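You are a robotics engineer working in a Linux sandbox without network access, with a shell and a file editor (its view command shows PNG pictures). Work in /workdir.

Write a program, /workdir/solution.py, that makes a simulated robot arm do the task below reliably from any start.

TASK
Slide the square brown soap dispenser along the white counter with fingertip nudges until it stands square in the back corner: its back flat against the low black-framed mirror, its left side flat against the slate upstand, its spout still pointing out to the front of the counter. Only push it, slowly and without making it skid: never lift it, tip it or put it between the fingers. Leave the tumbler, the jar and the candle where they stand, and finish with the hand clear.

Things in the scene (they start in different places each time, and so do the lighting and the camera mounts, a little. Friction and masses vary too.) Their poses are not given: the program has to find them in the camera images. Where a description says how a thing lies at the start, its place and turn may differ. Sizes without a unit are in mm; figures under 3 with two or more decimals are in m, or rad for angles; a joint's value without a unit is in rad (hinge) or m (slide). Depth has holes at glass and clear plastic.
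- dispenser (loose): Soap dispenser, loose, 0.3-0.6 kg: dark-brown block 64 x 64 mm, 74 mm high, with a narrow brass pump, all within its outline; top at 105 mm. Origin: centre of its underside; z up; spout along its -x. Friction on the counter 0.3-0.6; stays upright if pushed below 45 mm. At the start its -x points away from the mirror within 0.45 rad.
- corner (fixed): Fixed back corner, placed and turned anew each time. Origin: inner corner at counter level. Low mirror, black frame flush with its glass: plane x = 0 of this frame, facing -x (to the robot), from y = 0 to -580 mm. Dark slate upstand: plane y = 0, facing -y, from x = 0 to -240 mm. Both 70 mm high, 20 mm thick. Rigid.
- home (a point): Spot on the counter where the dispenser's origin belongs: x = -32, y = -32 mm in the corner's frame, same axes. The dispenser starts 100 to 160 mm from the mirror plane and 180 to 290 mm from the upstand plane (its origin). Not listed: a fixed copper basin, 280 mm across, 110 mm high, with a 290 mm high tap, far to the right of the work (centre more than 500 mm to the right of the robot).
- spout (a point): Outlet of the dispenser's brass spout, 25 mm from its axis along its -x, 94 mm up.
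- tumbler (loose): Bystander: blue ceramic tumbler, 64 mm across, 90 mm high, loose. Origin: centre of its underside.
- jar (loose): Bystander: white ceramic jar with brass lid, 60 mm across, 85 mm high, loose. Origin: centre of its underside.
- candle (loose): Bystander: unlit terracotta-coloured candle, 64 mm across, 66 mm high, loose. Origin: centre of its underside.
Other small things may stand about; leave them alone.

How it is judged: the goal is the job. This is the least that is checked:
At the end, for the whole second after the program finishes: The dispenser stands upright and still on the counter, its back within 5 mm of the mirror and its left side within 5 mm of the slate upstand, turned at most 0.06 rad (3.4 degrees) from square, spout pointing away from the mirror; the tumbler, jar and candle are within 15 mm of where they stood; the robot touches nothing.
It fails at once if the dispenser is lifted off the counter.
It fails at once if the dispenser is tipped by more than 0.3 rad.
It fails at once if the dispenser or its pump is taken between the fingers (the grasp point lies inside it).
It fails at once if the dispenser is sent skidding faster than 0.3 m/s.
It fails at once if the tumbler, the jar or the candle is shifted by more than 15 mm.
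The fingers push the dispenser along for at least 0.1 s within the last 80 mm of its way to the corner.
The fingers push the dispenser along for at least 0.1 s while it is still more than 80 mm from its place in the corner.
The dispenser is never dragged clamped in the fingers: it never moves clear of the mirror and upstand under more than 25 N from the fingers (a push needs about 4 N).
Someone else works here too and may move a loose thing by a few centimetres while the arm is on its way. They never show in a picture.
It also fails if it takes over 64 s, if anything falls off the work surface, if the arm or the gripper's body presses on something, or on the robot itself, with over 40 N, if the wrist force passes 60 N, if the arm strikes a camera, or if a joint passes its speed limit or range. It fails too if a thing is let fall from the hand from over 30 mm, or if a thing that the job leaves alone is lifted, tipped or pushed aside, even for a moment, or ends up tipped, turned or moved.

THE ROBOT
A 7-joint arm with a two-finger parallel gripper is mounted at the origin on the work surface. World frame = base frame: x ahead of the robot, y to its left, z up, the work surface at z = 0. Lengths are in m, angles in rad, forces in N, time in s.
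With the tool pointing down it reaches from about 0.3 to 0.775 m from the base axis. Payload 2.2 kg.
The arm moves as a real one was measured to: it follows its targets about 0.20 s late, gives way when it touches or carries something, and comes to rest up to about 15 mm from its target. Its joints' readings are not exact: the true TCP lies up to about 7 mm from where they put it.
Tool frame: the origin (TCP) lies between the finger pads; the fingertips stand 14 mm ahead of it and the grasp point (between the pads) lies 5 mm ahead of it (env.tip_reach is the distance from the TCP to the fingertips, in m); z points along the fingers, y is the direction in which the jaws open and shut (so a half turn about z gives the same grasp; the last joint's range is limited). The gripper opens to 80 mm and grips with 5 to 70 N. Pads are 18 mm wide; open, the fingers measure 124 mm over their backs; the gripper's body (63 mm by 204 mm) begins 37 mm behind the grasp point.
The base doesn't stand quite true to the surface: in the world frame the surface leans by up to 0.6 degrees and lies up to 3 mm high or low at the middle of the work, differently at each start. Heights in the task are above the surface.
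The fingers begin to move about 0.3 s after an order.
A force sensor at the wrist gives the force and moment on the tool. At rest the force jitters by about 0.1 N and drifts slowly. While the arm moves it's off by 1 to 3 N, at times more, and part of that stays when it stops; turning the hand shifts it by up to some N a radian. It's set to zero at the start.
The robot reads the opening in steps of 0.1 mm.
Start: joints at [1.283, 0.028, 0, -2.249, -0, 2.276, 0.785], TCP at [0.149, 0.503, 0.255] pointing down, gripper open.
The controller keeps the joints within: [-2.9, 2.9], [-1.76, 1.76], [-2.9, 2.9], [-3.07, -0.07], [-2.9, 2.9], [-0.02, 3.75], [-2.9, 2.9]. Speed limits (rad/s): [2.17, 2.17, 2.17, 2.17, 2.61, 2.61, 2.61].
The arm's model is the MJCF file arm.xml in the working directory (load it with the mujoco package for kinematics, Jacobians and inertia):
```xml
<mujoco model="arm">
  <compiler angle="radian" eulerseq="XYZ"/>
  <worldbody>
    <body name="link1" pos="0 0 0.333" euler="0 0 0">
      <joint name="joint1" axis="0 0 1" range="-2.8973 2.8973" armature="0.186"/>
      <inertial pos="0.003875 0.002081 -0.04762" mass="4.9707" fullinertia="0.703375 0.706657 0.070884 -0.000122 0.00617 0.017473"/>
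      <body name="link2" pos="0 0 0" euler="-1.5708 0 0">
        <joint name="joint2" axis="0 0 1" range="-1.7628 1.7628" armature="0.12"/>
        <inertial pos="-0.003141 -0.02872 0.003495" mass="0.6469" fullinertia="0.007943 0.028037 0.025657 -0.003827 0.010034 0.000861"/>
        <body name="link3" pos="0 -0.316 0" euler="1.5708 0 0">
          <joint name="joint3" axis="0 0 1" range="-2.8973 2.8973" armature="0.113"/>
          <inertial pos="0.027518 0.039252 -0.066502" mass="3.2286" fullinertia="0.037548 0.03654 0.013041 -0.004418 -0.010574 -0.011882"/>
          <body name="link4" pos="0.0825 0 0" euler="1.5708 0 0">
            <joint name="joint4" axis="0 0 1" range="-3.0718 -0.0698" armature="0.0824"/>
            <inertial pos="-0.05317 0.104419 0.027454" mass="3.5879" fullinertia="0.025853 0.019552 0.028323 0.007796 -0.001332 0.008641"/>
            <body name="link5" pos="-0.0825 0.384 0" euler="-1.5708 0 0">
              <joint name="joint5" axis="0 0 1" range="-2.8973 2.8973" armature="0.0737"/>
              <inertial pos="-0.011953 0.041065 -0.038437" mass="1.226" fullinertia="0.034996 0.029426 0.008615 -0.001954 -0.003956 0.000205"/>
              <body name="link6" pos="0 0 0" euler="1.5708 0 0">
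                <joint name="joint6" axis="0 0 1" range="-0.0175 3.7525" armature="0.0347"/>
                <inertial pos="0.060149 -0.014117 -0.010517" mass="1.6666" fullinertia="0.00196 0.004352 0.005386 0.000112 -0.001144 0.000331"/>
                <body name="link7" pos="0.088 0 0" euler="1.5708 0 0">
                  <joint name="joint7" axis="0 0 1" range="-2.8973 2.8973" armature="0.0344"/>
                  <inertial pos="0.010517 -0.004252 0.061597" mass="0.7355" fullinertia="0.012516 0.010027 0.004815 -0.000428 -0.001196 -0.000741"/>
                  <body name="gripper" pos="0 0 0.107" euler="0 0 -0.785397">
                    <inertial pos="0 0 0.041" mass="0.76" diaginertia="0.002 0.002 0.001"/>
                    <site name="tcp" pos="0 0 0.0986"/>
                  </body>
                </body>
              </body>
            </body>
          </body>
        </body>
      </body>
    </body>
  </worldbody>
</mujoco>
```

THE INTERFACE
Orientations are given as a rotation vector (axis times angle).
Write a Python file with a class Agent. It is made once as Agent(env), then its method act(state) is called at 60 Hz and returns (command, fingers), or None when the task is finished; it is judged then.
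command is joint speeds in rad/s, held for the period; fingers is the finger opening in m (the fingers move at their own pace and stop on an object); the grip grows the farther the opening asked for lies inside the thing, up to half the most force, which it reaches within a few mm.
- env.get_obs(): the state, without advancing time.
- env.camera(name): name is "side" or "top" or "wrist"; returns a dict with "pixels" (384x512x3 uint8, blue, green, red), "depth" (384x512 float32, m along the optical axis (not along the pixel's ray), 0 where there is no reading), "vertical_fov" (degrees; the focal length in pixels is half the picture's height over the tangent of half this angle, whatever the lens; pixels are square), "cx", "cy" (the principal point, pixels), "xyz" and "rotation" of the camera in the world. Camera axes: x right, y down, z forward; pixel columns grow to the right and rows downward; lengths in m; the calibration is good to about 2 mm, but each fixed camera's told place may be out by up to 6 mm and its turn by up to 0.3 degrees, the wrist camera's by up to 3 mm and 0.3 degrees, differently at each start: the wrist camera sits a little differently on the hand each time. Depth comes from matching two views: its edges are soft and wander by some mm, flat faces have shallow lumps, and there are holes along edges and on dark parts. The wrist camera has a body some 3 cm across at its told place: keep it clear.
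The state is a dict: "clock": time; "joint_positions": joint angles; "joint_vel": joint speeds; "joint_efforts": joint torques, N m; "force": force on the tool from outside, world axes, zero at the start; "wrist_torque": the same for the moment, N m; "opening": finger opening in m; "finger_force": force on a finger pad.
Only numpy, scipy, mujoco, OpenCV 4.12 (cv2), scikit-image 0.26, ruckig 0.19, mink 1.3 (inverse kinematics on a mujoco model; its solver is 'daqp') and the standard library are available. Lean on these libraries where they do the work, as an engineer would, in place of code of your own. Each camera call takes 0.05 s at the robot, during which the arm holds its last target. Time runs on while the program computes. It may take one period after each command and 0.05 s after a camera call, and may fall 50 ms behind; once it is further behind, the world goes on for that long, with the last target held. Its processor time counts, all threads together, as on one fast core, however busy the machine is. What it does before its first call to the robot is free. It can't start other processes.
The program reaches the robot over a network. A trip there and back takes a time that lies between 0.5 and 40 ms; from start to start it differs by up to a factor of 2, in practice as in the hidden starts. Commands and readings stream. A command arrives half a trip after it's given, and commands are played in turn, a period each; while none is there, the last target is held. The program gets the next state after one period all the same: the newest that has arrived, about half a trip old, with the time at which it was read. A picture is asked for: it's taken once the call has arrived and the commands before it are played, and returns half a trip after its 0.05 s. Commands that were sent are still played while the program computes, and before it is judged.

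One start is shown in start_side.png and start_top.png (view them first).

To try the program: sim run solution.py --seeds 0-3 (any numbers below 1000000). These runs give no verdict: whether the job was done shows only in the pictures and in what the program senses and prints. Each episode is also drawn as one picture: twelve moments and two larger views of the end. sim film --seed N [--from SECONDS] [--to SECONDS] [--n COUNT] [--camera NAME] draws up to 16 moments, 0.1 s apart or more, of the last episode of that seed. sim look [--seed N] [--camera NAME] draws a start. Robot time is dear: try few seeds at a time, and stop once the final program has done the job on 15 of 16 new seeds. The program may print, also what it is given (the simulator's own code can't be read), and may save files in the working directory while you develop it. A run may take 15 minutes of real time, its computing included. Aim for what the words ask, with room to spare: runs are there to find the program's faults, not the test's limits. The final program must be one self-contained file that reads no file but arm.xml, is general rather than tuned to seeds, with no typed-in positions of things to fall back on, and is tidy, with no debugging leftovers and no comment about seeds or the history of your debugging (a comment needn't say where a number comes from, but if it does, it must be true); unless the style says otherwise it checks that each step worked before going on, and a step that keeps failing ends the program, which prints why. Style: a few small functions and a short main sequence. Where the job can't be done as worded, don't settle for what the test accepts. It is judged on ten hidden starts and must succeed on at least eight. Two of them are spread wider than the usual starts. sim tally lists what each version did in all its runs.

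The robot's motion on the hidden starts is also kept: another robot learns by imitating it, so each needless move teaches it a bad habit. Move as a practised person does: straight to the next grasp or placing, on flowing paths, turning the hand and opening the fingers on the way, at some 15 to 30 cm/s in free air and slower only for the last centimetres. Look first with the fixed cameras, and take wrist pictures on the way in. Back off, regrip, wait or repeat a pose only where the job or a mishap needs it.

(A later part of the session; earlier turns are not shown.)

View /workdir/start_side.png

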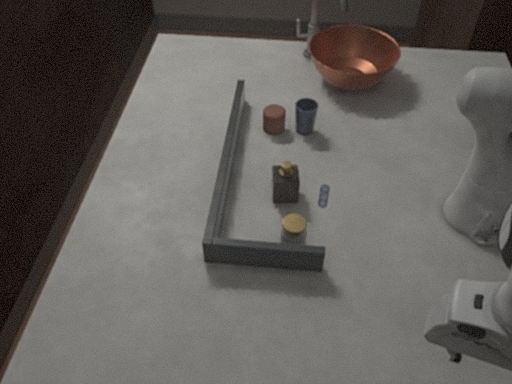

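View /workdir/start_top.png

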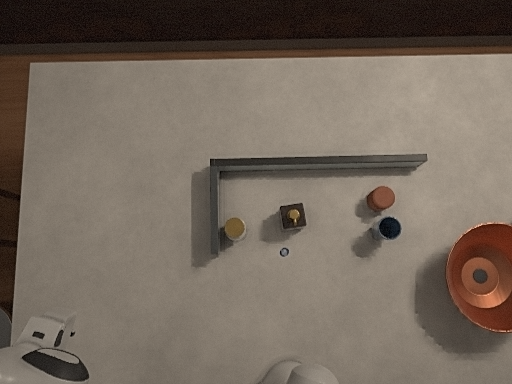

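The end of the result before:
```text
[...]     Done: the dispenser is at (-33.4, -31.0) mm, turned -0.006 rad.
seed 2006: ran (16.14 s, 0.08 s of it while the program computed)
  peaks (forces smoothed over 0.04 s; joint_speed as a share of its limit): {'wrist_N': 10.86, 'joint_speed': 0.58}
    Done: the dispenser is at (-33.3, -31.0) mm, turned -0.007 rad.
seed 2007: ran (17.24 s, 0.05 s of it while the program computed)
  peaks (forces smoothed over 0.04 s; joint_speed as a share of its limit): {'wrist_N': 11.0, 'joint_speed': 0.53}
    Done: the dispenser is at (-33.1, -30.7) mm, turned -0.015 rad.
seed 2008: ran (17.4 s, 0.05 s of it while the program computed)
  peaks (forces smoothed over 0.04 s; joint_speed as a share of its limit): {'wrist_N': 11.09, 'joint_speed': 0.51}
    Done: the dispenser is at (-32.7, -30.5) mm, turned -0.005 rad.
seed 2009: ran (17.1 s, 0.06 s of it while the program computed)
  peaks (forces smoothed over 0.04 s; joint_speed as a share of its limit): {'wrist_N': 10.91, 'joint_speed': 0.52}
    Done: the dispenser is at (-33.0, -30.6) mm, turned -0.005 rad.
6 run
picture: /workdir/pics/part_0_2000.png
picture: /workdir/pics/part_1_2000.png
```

```bash
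cd /workdir; sim run solution.py --seeds 2010-2015 | grep -v -E "printed|drawn"; for s in $(seq 2000 2015); do sim film --seed $s --n 2 --camera side; done | awk '{print $2}' > l.txt; python - <<'E'
import cv2,numpy as np,glob
I=[cv2.imread(l.strip()) for l in open('l.txt')]; print(I[0].shape)
W=[cv2.resize(cv2.imread(glob.glob(f'pics/film_*_{s}.png')[0])[675:,:600],(480,360)) for s in range(2000,2016)]
cv2.imwrite('pics/m.png',np.vstack([np.hstack(W[k:k+4]) for k in range(0,16,4)]))
E
```

View /workdir/pics/m.png

View /workdir/pics/part_0_2000.png

```text
seed 2010: ran (17.57 s, 0.06 s of it while the program computed)
  peaks (forces smoothed over 0.04 s; joint_speed as a share of its limit): {'wrist_N': 10.65, 'joint_speed': 0.52}
    Done: the dispenser is at (-32.4, -30.1) mm, turned 0.003 rad.
seed 2011: ran (17.32 s, 0.07 s of it while the program computed)
  peaks (forces smoothed over 0.04 s; joint_speed as a share of its limit): {'wrist_N': 9.47, 'joint_speed': 0.52}
    Done: the dispenser is at (-33.0, -30.8) mm, turned -0.008 rad.
seed 2012: ran (3.98 s, 0.11 s of it while the program computed)
  peaks (forces smoothed over 0.04 s; joint_speed as a share of its limit): {'wrist_N': 2.3, 'joint_speed': 0.28}
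    Stopped: there is no room for the hand beside the dispenser.
seed 2013: ran (16.32 s, 0.07 s of it while the program computed)
  peaks (forces smoothed over 0.04 s; joint_speed as a share of its limit): {'wrist_N': 10.87, 'joint_speed': 0.52}
    Done: the dispenser is at (-33.2, -31.1) mm, turned -0.009 rad.
seed 2014: ran (15.81 s, 0.06 s of it while the program computed)
  peaks (forces smoothed over 0.04 s; joint_speed as a share of its limit): {'wrist_N': 9.07, 'joint_speed': 0.58}
    Done: the dispenser is at (-33.7, -31.0) mm, turned -0.008 rad.
seed 2015: ran (15.97 s, 0.06 s of it while the program computed)
  peaks (forces smoothed over 0.04 s; joint_speed as a share of its limit): {'wrist_N': 8.62, 'joint_speed': 0.58}
    Done: the dispenser is at (-33.3, -30.8) mm, turned -0.012 rad.
6 run
(450, 1200, 3)
```

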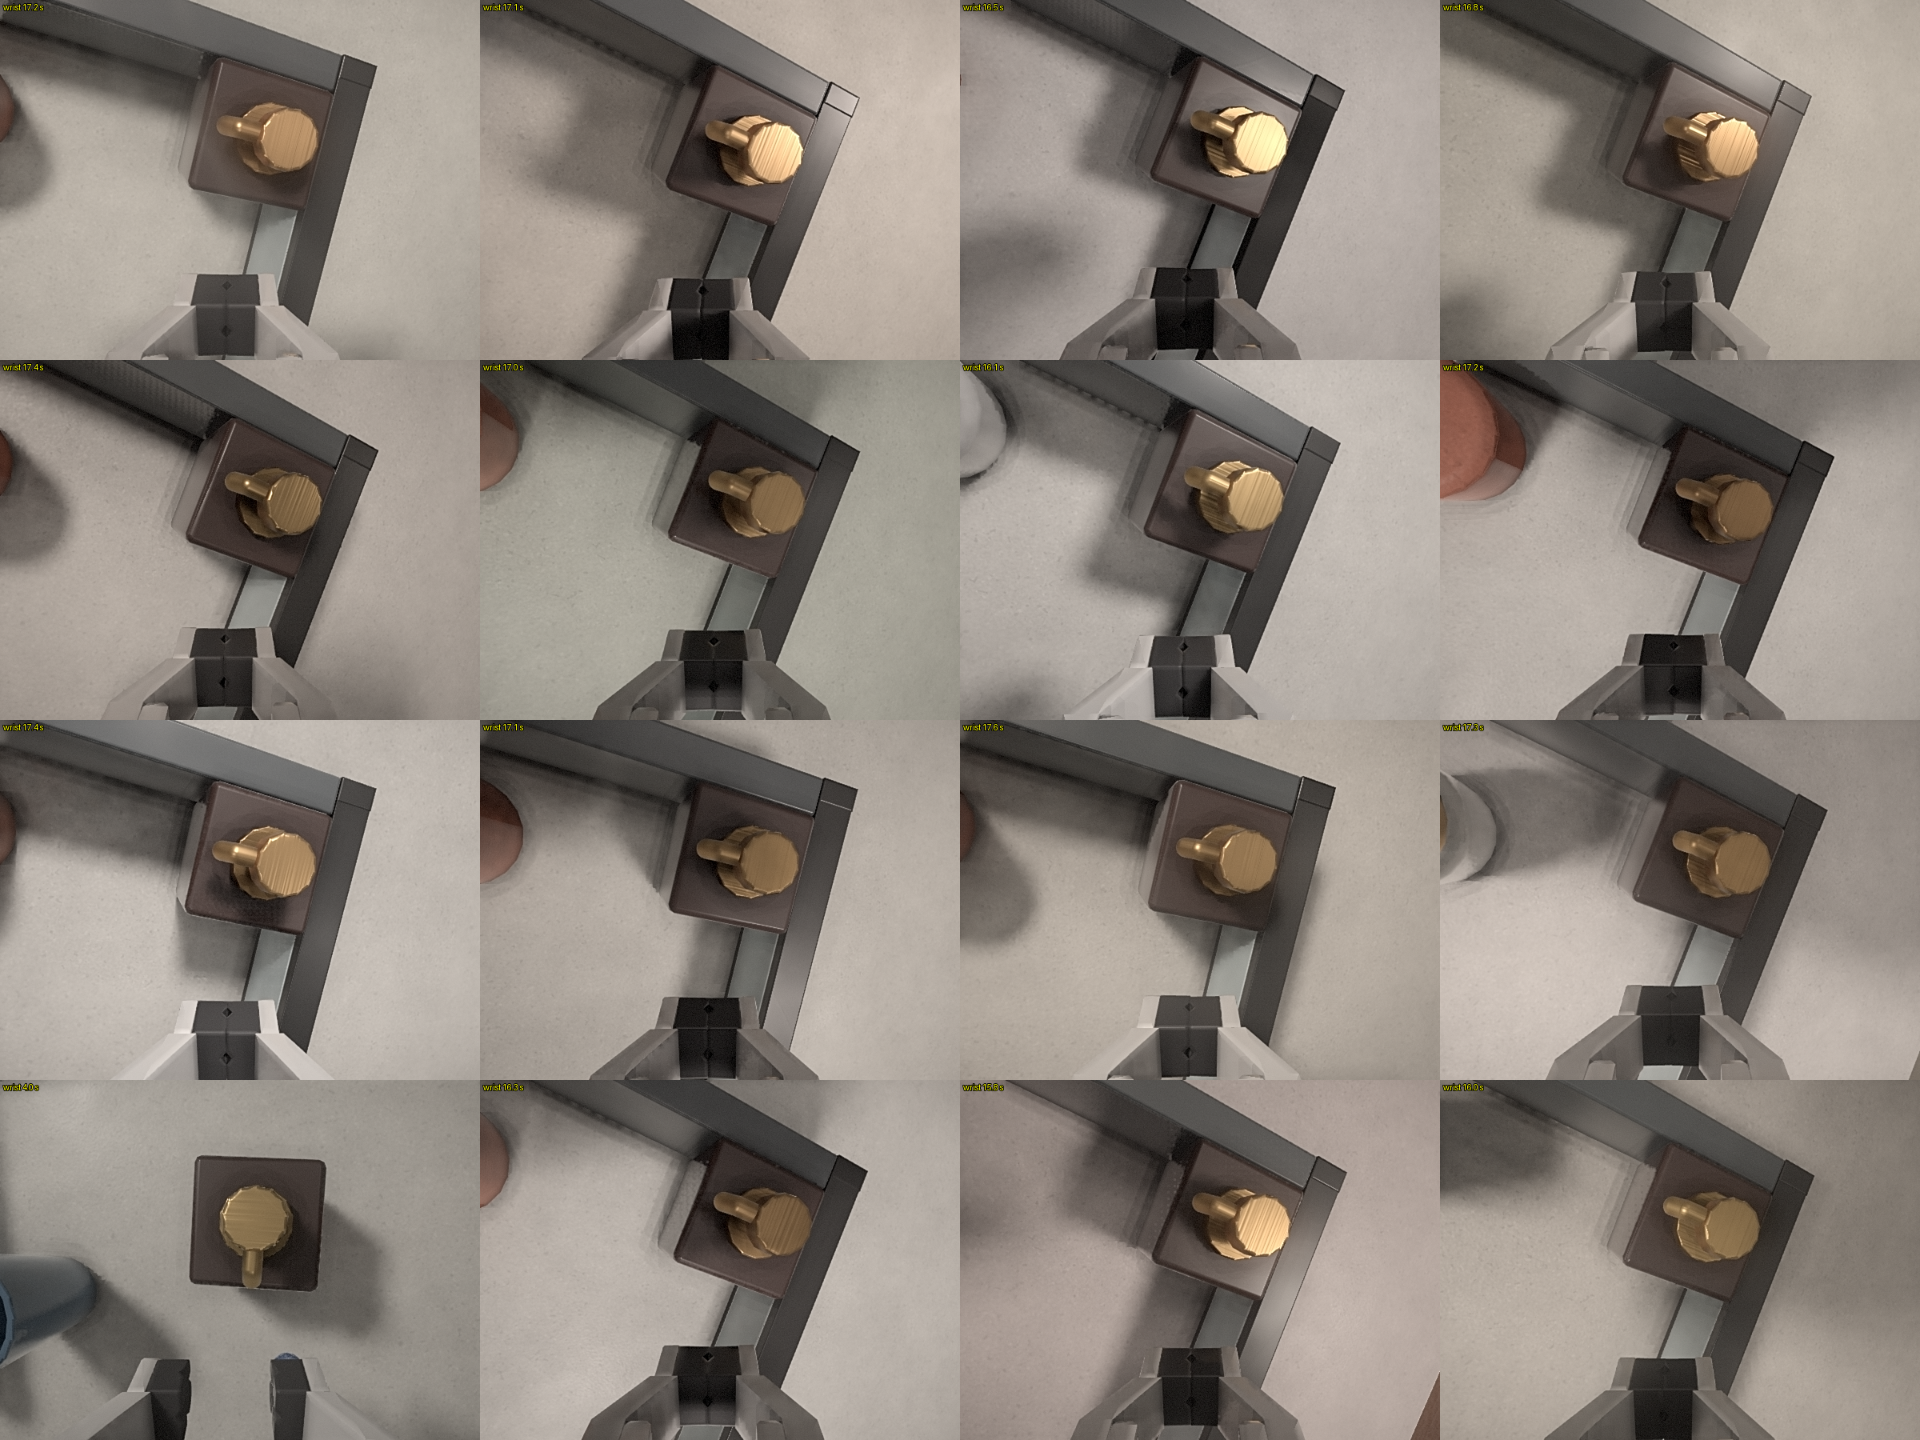

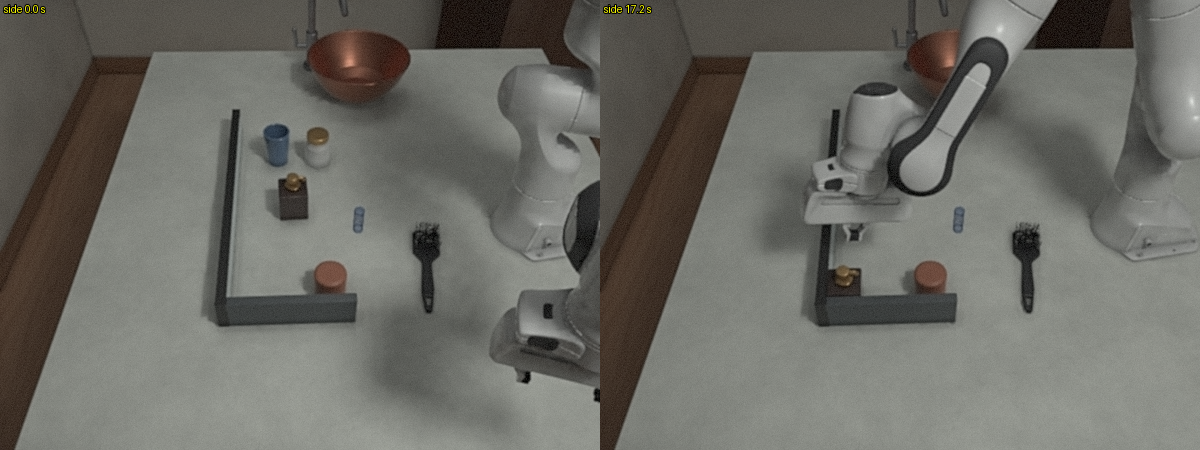

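```bash
cd /workdir; for s in $(seq 2000 2015); do sim film --seed $s --n 2 --camera top; done | awk '{print $2}' > l2.txt; python - <<'E'
import cv2,numpy as np
for f,o,(a,b,c,d) in(('l.txt','m',(60,340,170,470)),('l2.txt','m2',(130,390,200,530))):
    T=[]
    for i,l in enumerate(open(f)):
        g=cv2.imread(l.strip(),0); s,e=g[:,:600],g[:,600:]
        T.append(cv2.putText(cv2.resize(cv2.convertScaleAbs(np.dstack([e,e,s])[a:b,c:d],alpha=1.4),None,fx=1.5,fy=1.5),str(2000+i),(5,20),0,.7,(0,255,255),2))
    cv2.imwrite(f'pics/{o}.png',np.vstack([np.hstack(T[k:k+4]) for k in range(0,16,4)]))
E
cp $(ls pics/film_*_2012.png) pics/m3.png; sim tally | tail -30
```

View /workdir/pics/m.png

View /workdir/pics/m2.png

View /workdir/pics/m3.png

```text
versions 1-4: 6 runs
version 5, dev.py: 4 runs, on seeds 17,27,33-34; peak wrist force 15 N, highest fall 0 mm, largest shift of a thing to be left alone 0 mm
version 6, survey.py: 30 runs, on seeds 10-39; peak wrist force 0 N, highest fall 0 mm, largest shift of a thing to be left alone 0 mm
version 7, dev.py: 2 runs, on seeds 11-12; peak wrist force 13 N, highest fall 0 mm, largest shift of a thing to be left alone 0 mm
version 8, dev2.py: 1 runs, on seeds 38; peak wrist force 14 N, highest fall 0 mm, largest shift of a thing to be left alone 0 mm
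version 9, dev2.py: 1 runs, on seeds 38; peak wrist force 12 N, highest fall 0 mm, largest shift of a thing to be left alone 0 mm
version 10, dev.py: 3 runs, on seeds 11,31,37; peak wrist force 11 N, highest fall 0 mm, largest shift of a thing to be left alone 0 mm
version 11, dev2.py: 1 runs, on seeds 23; peak wrist force 10 N, highest fall 0 mm, largest shift of a thing to be left alone 0 mm
version 12, dev.py: 2 runs, on seeds 25-26; peak wrist force 12 N, highest fall 0 mm, largest shift of a thing to be left alone 0 mm
version 13, solution.py: 4 runs, on seeds 1000-1003; peak wrist force 11 N, highest fall 0 mm, largest shift of a thing to be left alone 0 mm
version 14, dev2.py: 2 runs, on seeds 1000-1001; peak wrist force 12 N, highest fall 0 mm, largest shift of a thing to be left alone 0 mm
version 15, dev.py: 1 runs, on seeds 1000; peak wrist force 11 N, highest fall 0 mm, largest shift of a thing to be left alone 0 mm
version 16, solution.py as it stands: 16 runs, on seeds 2000-2015; peak wrist force 11 N, highest fall 0 mm, largest shift of a thing to be left alone 0 mm
```

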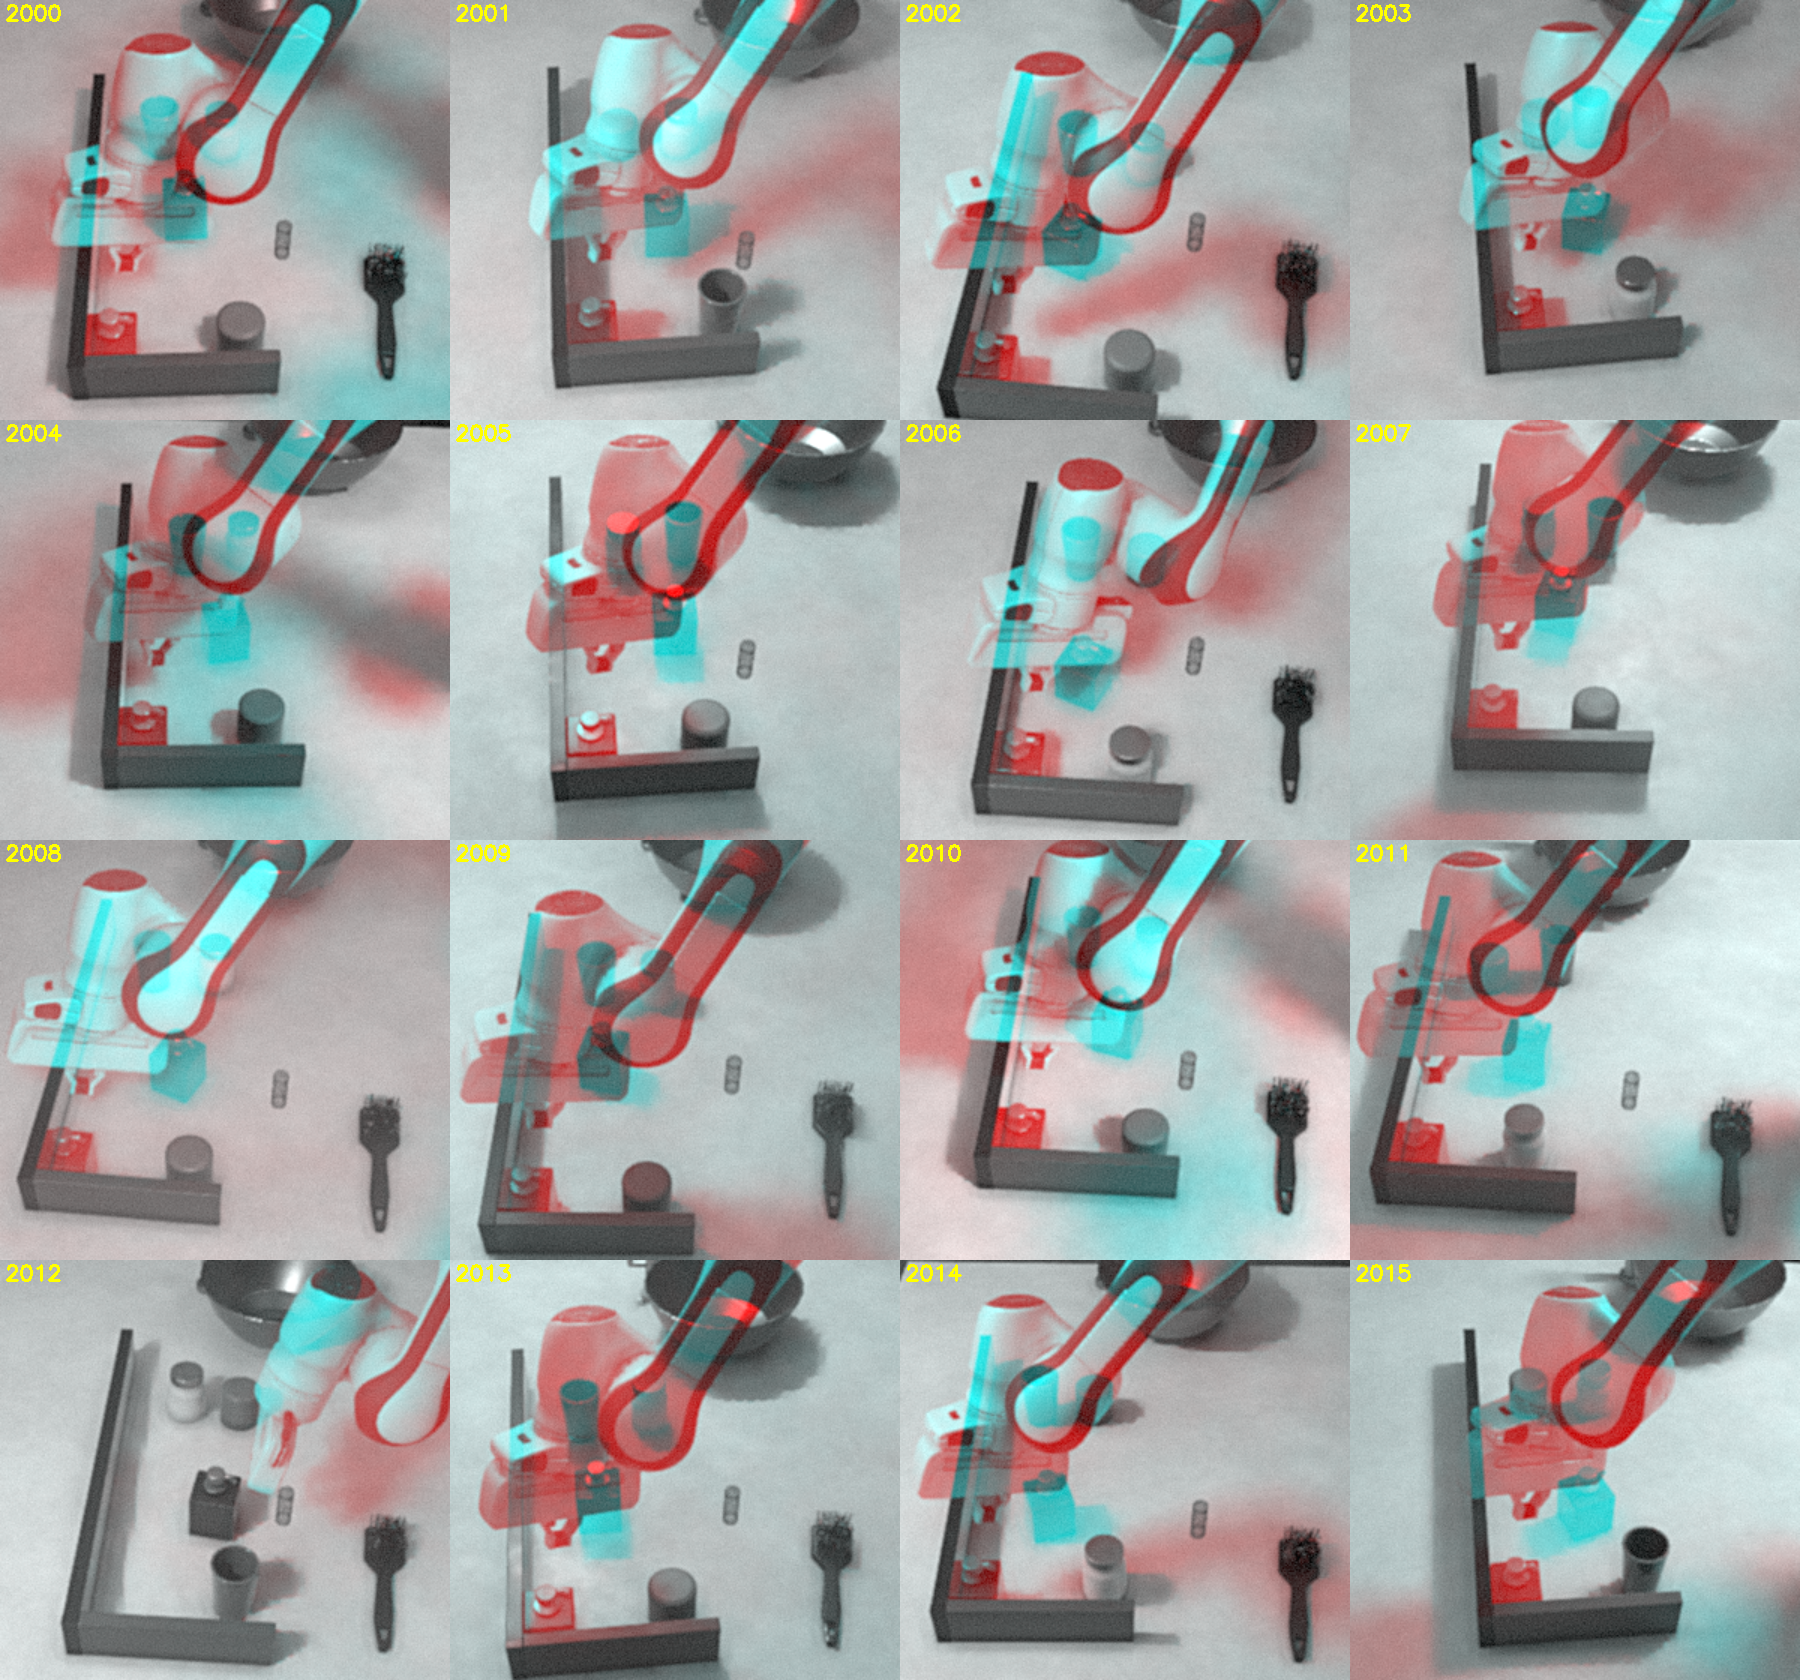

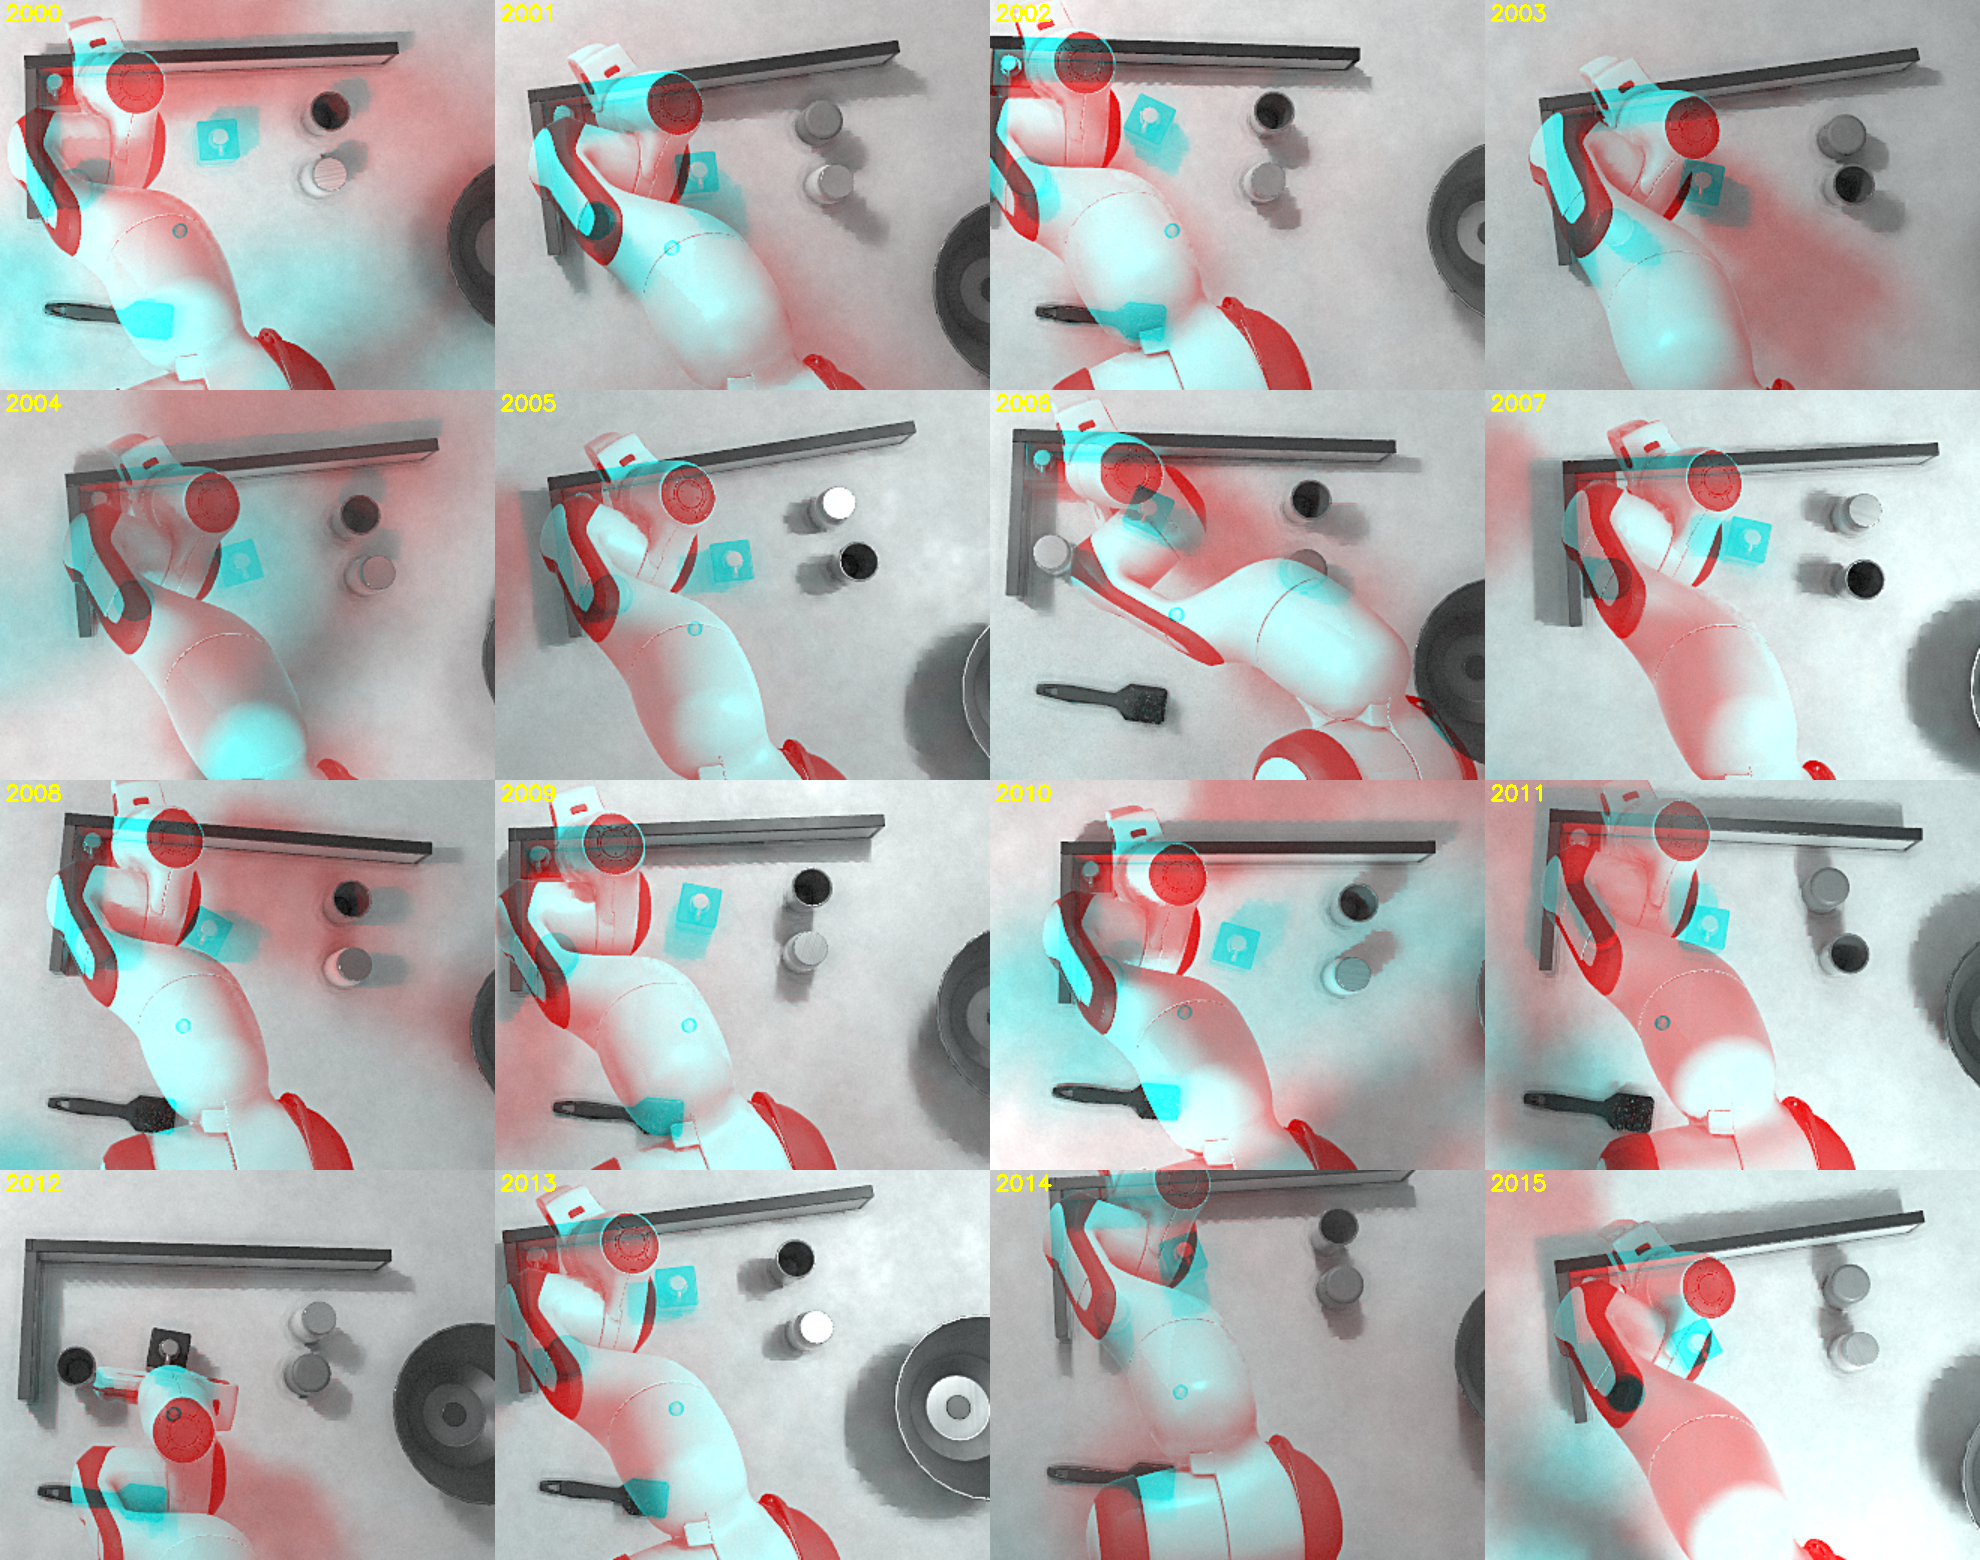

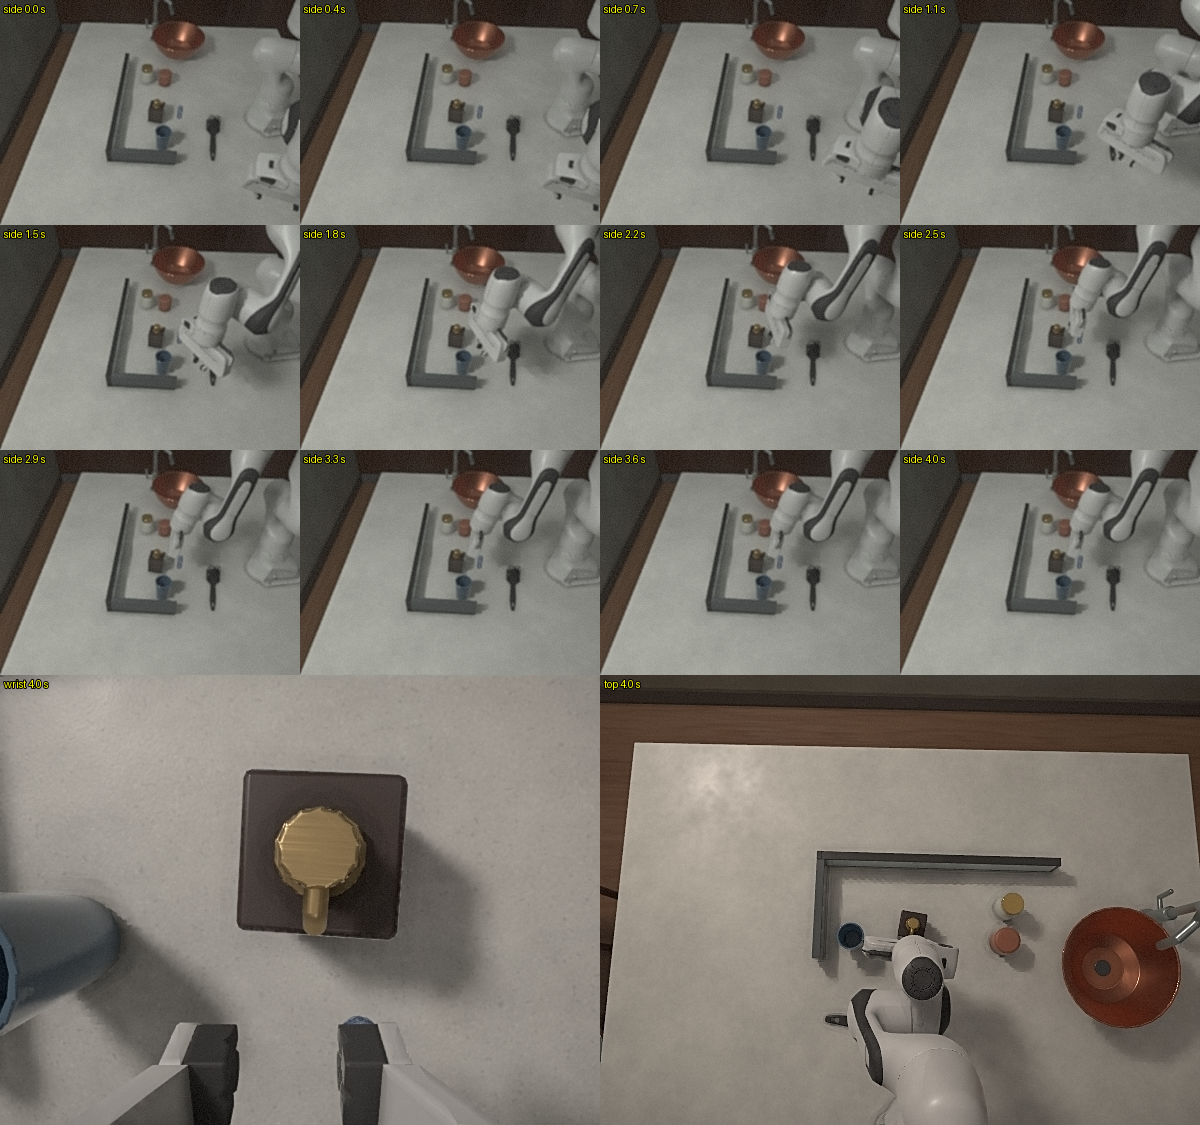

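```bash
cd /workdir; rm -rf data __pycache__ l.txt l2.txt probe.py probe2.py v.py g.py h.py fit.py off.py off2.py off3.py ed.py tail.py tr.py dev.py dev2.py id.py osim.py sing.py rim.py fb.py mom.py survey.py inj.py rep.py; ls; wc -l solution.py; grep -nE "open\(|pickle|print\(" solution.py; sim tally | tail -1
```

```text
arm.xml
pics
solution.py
start_side.png
start_top.png
697 solution.py
694:            print(f"Done: the dispenser is at ({1000 * x:.1f}, {1000 * y:.1f}) mm, turned {yaw:.3f} rad.")
696:            print(f"Stopped: {reason}.")
version 16, solution.py as it stands: 16 runs, on seeds 2000-2015; peak wrist force 11 N, highest fall 0 mm, largest shift of a thing to be left alone 0 mm
```

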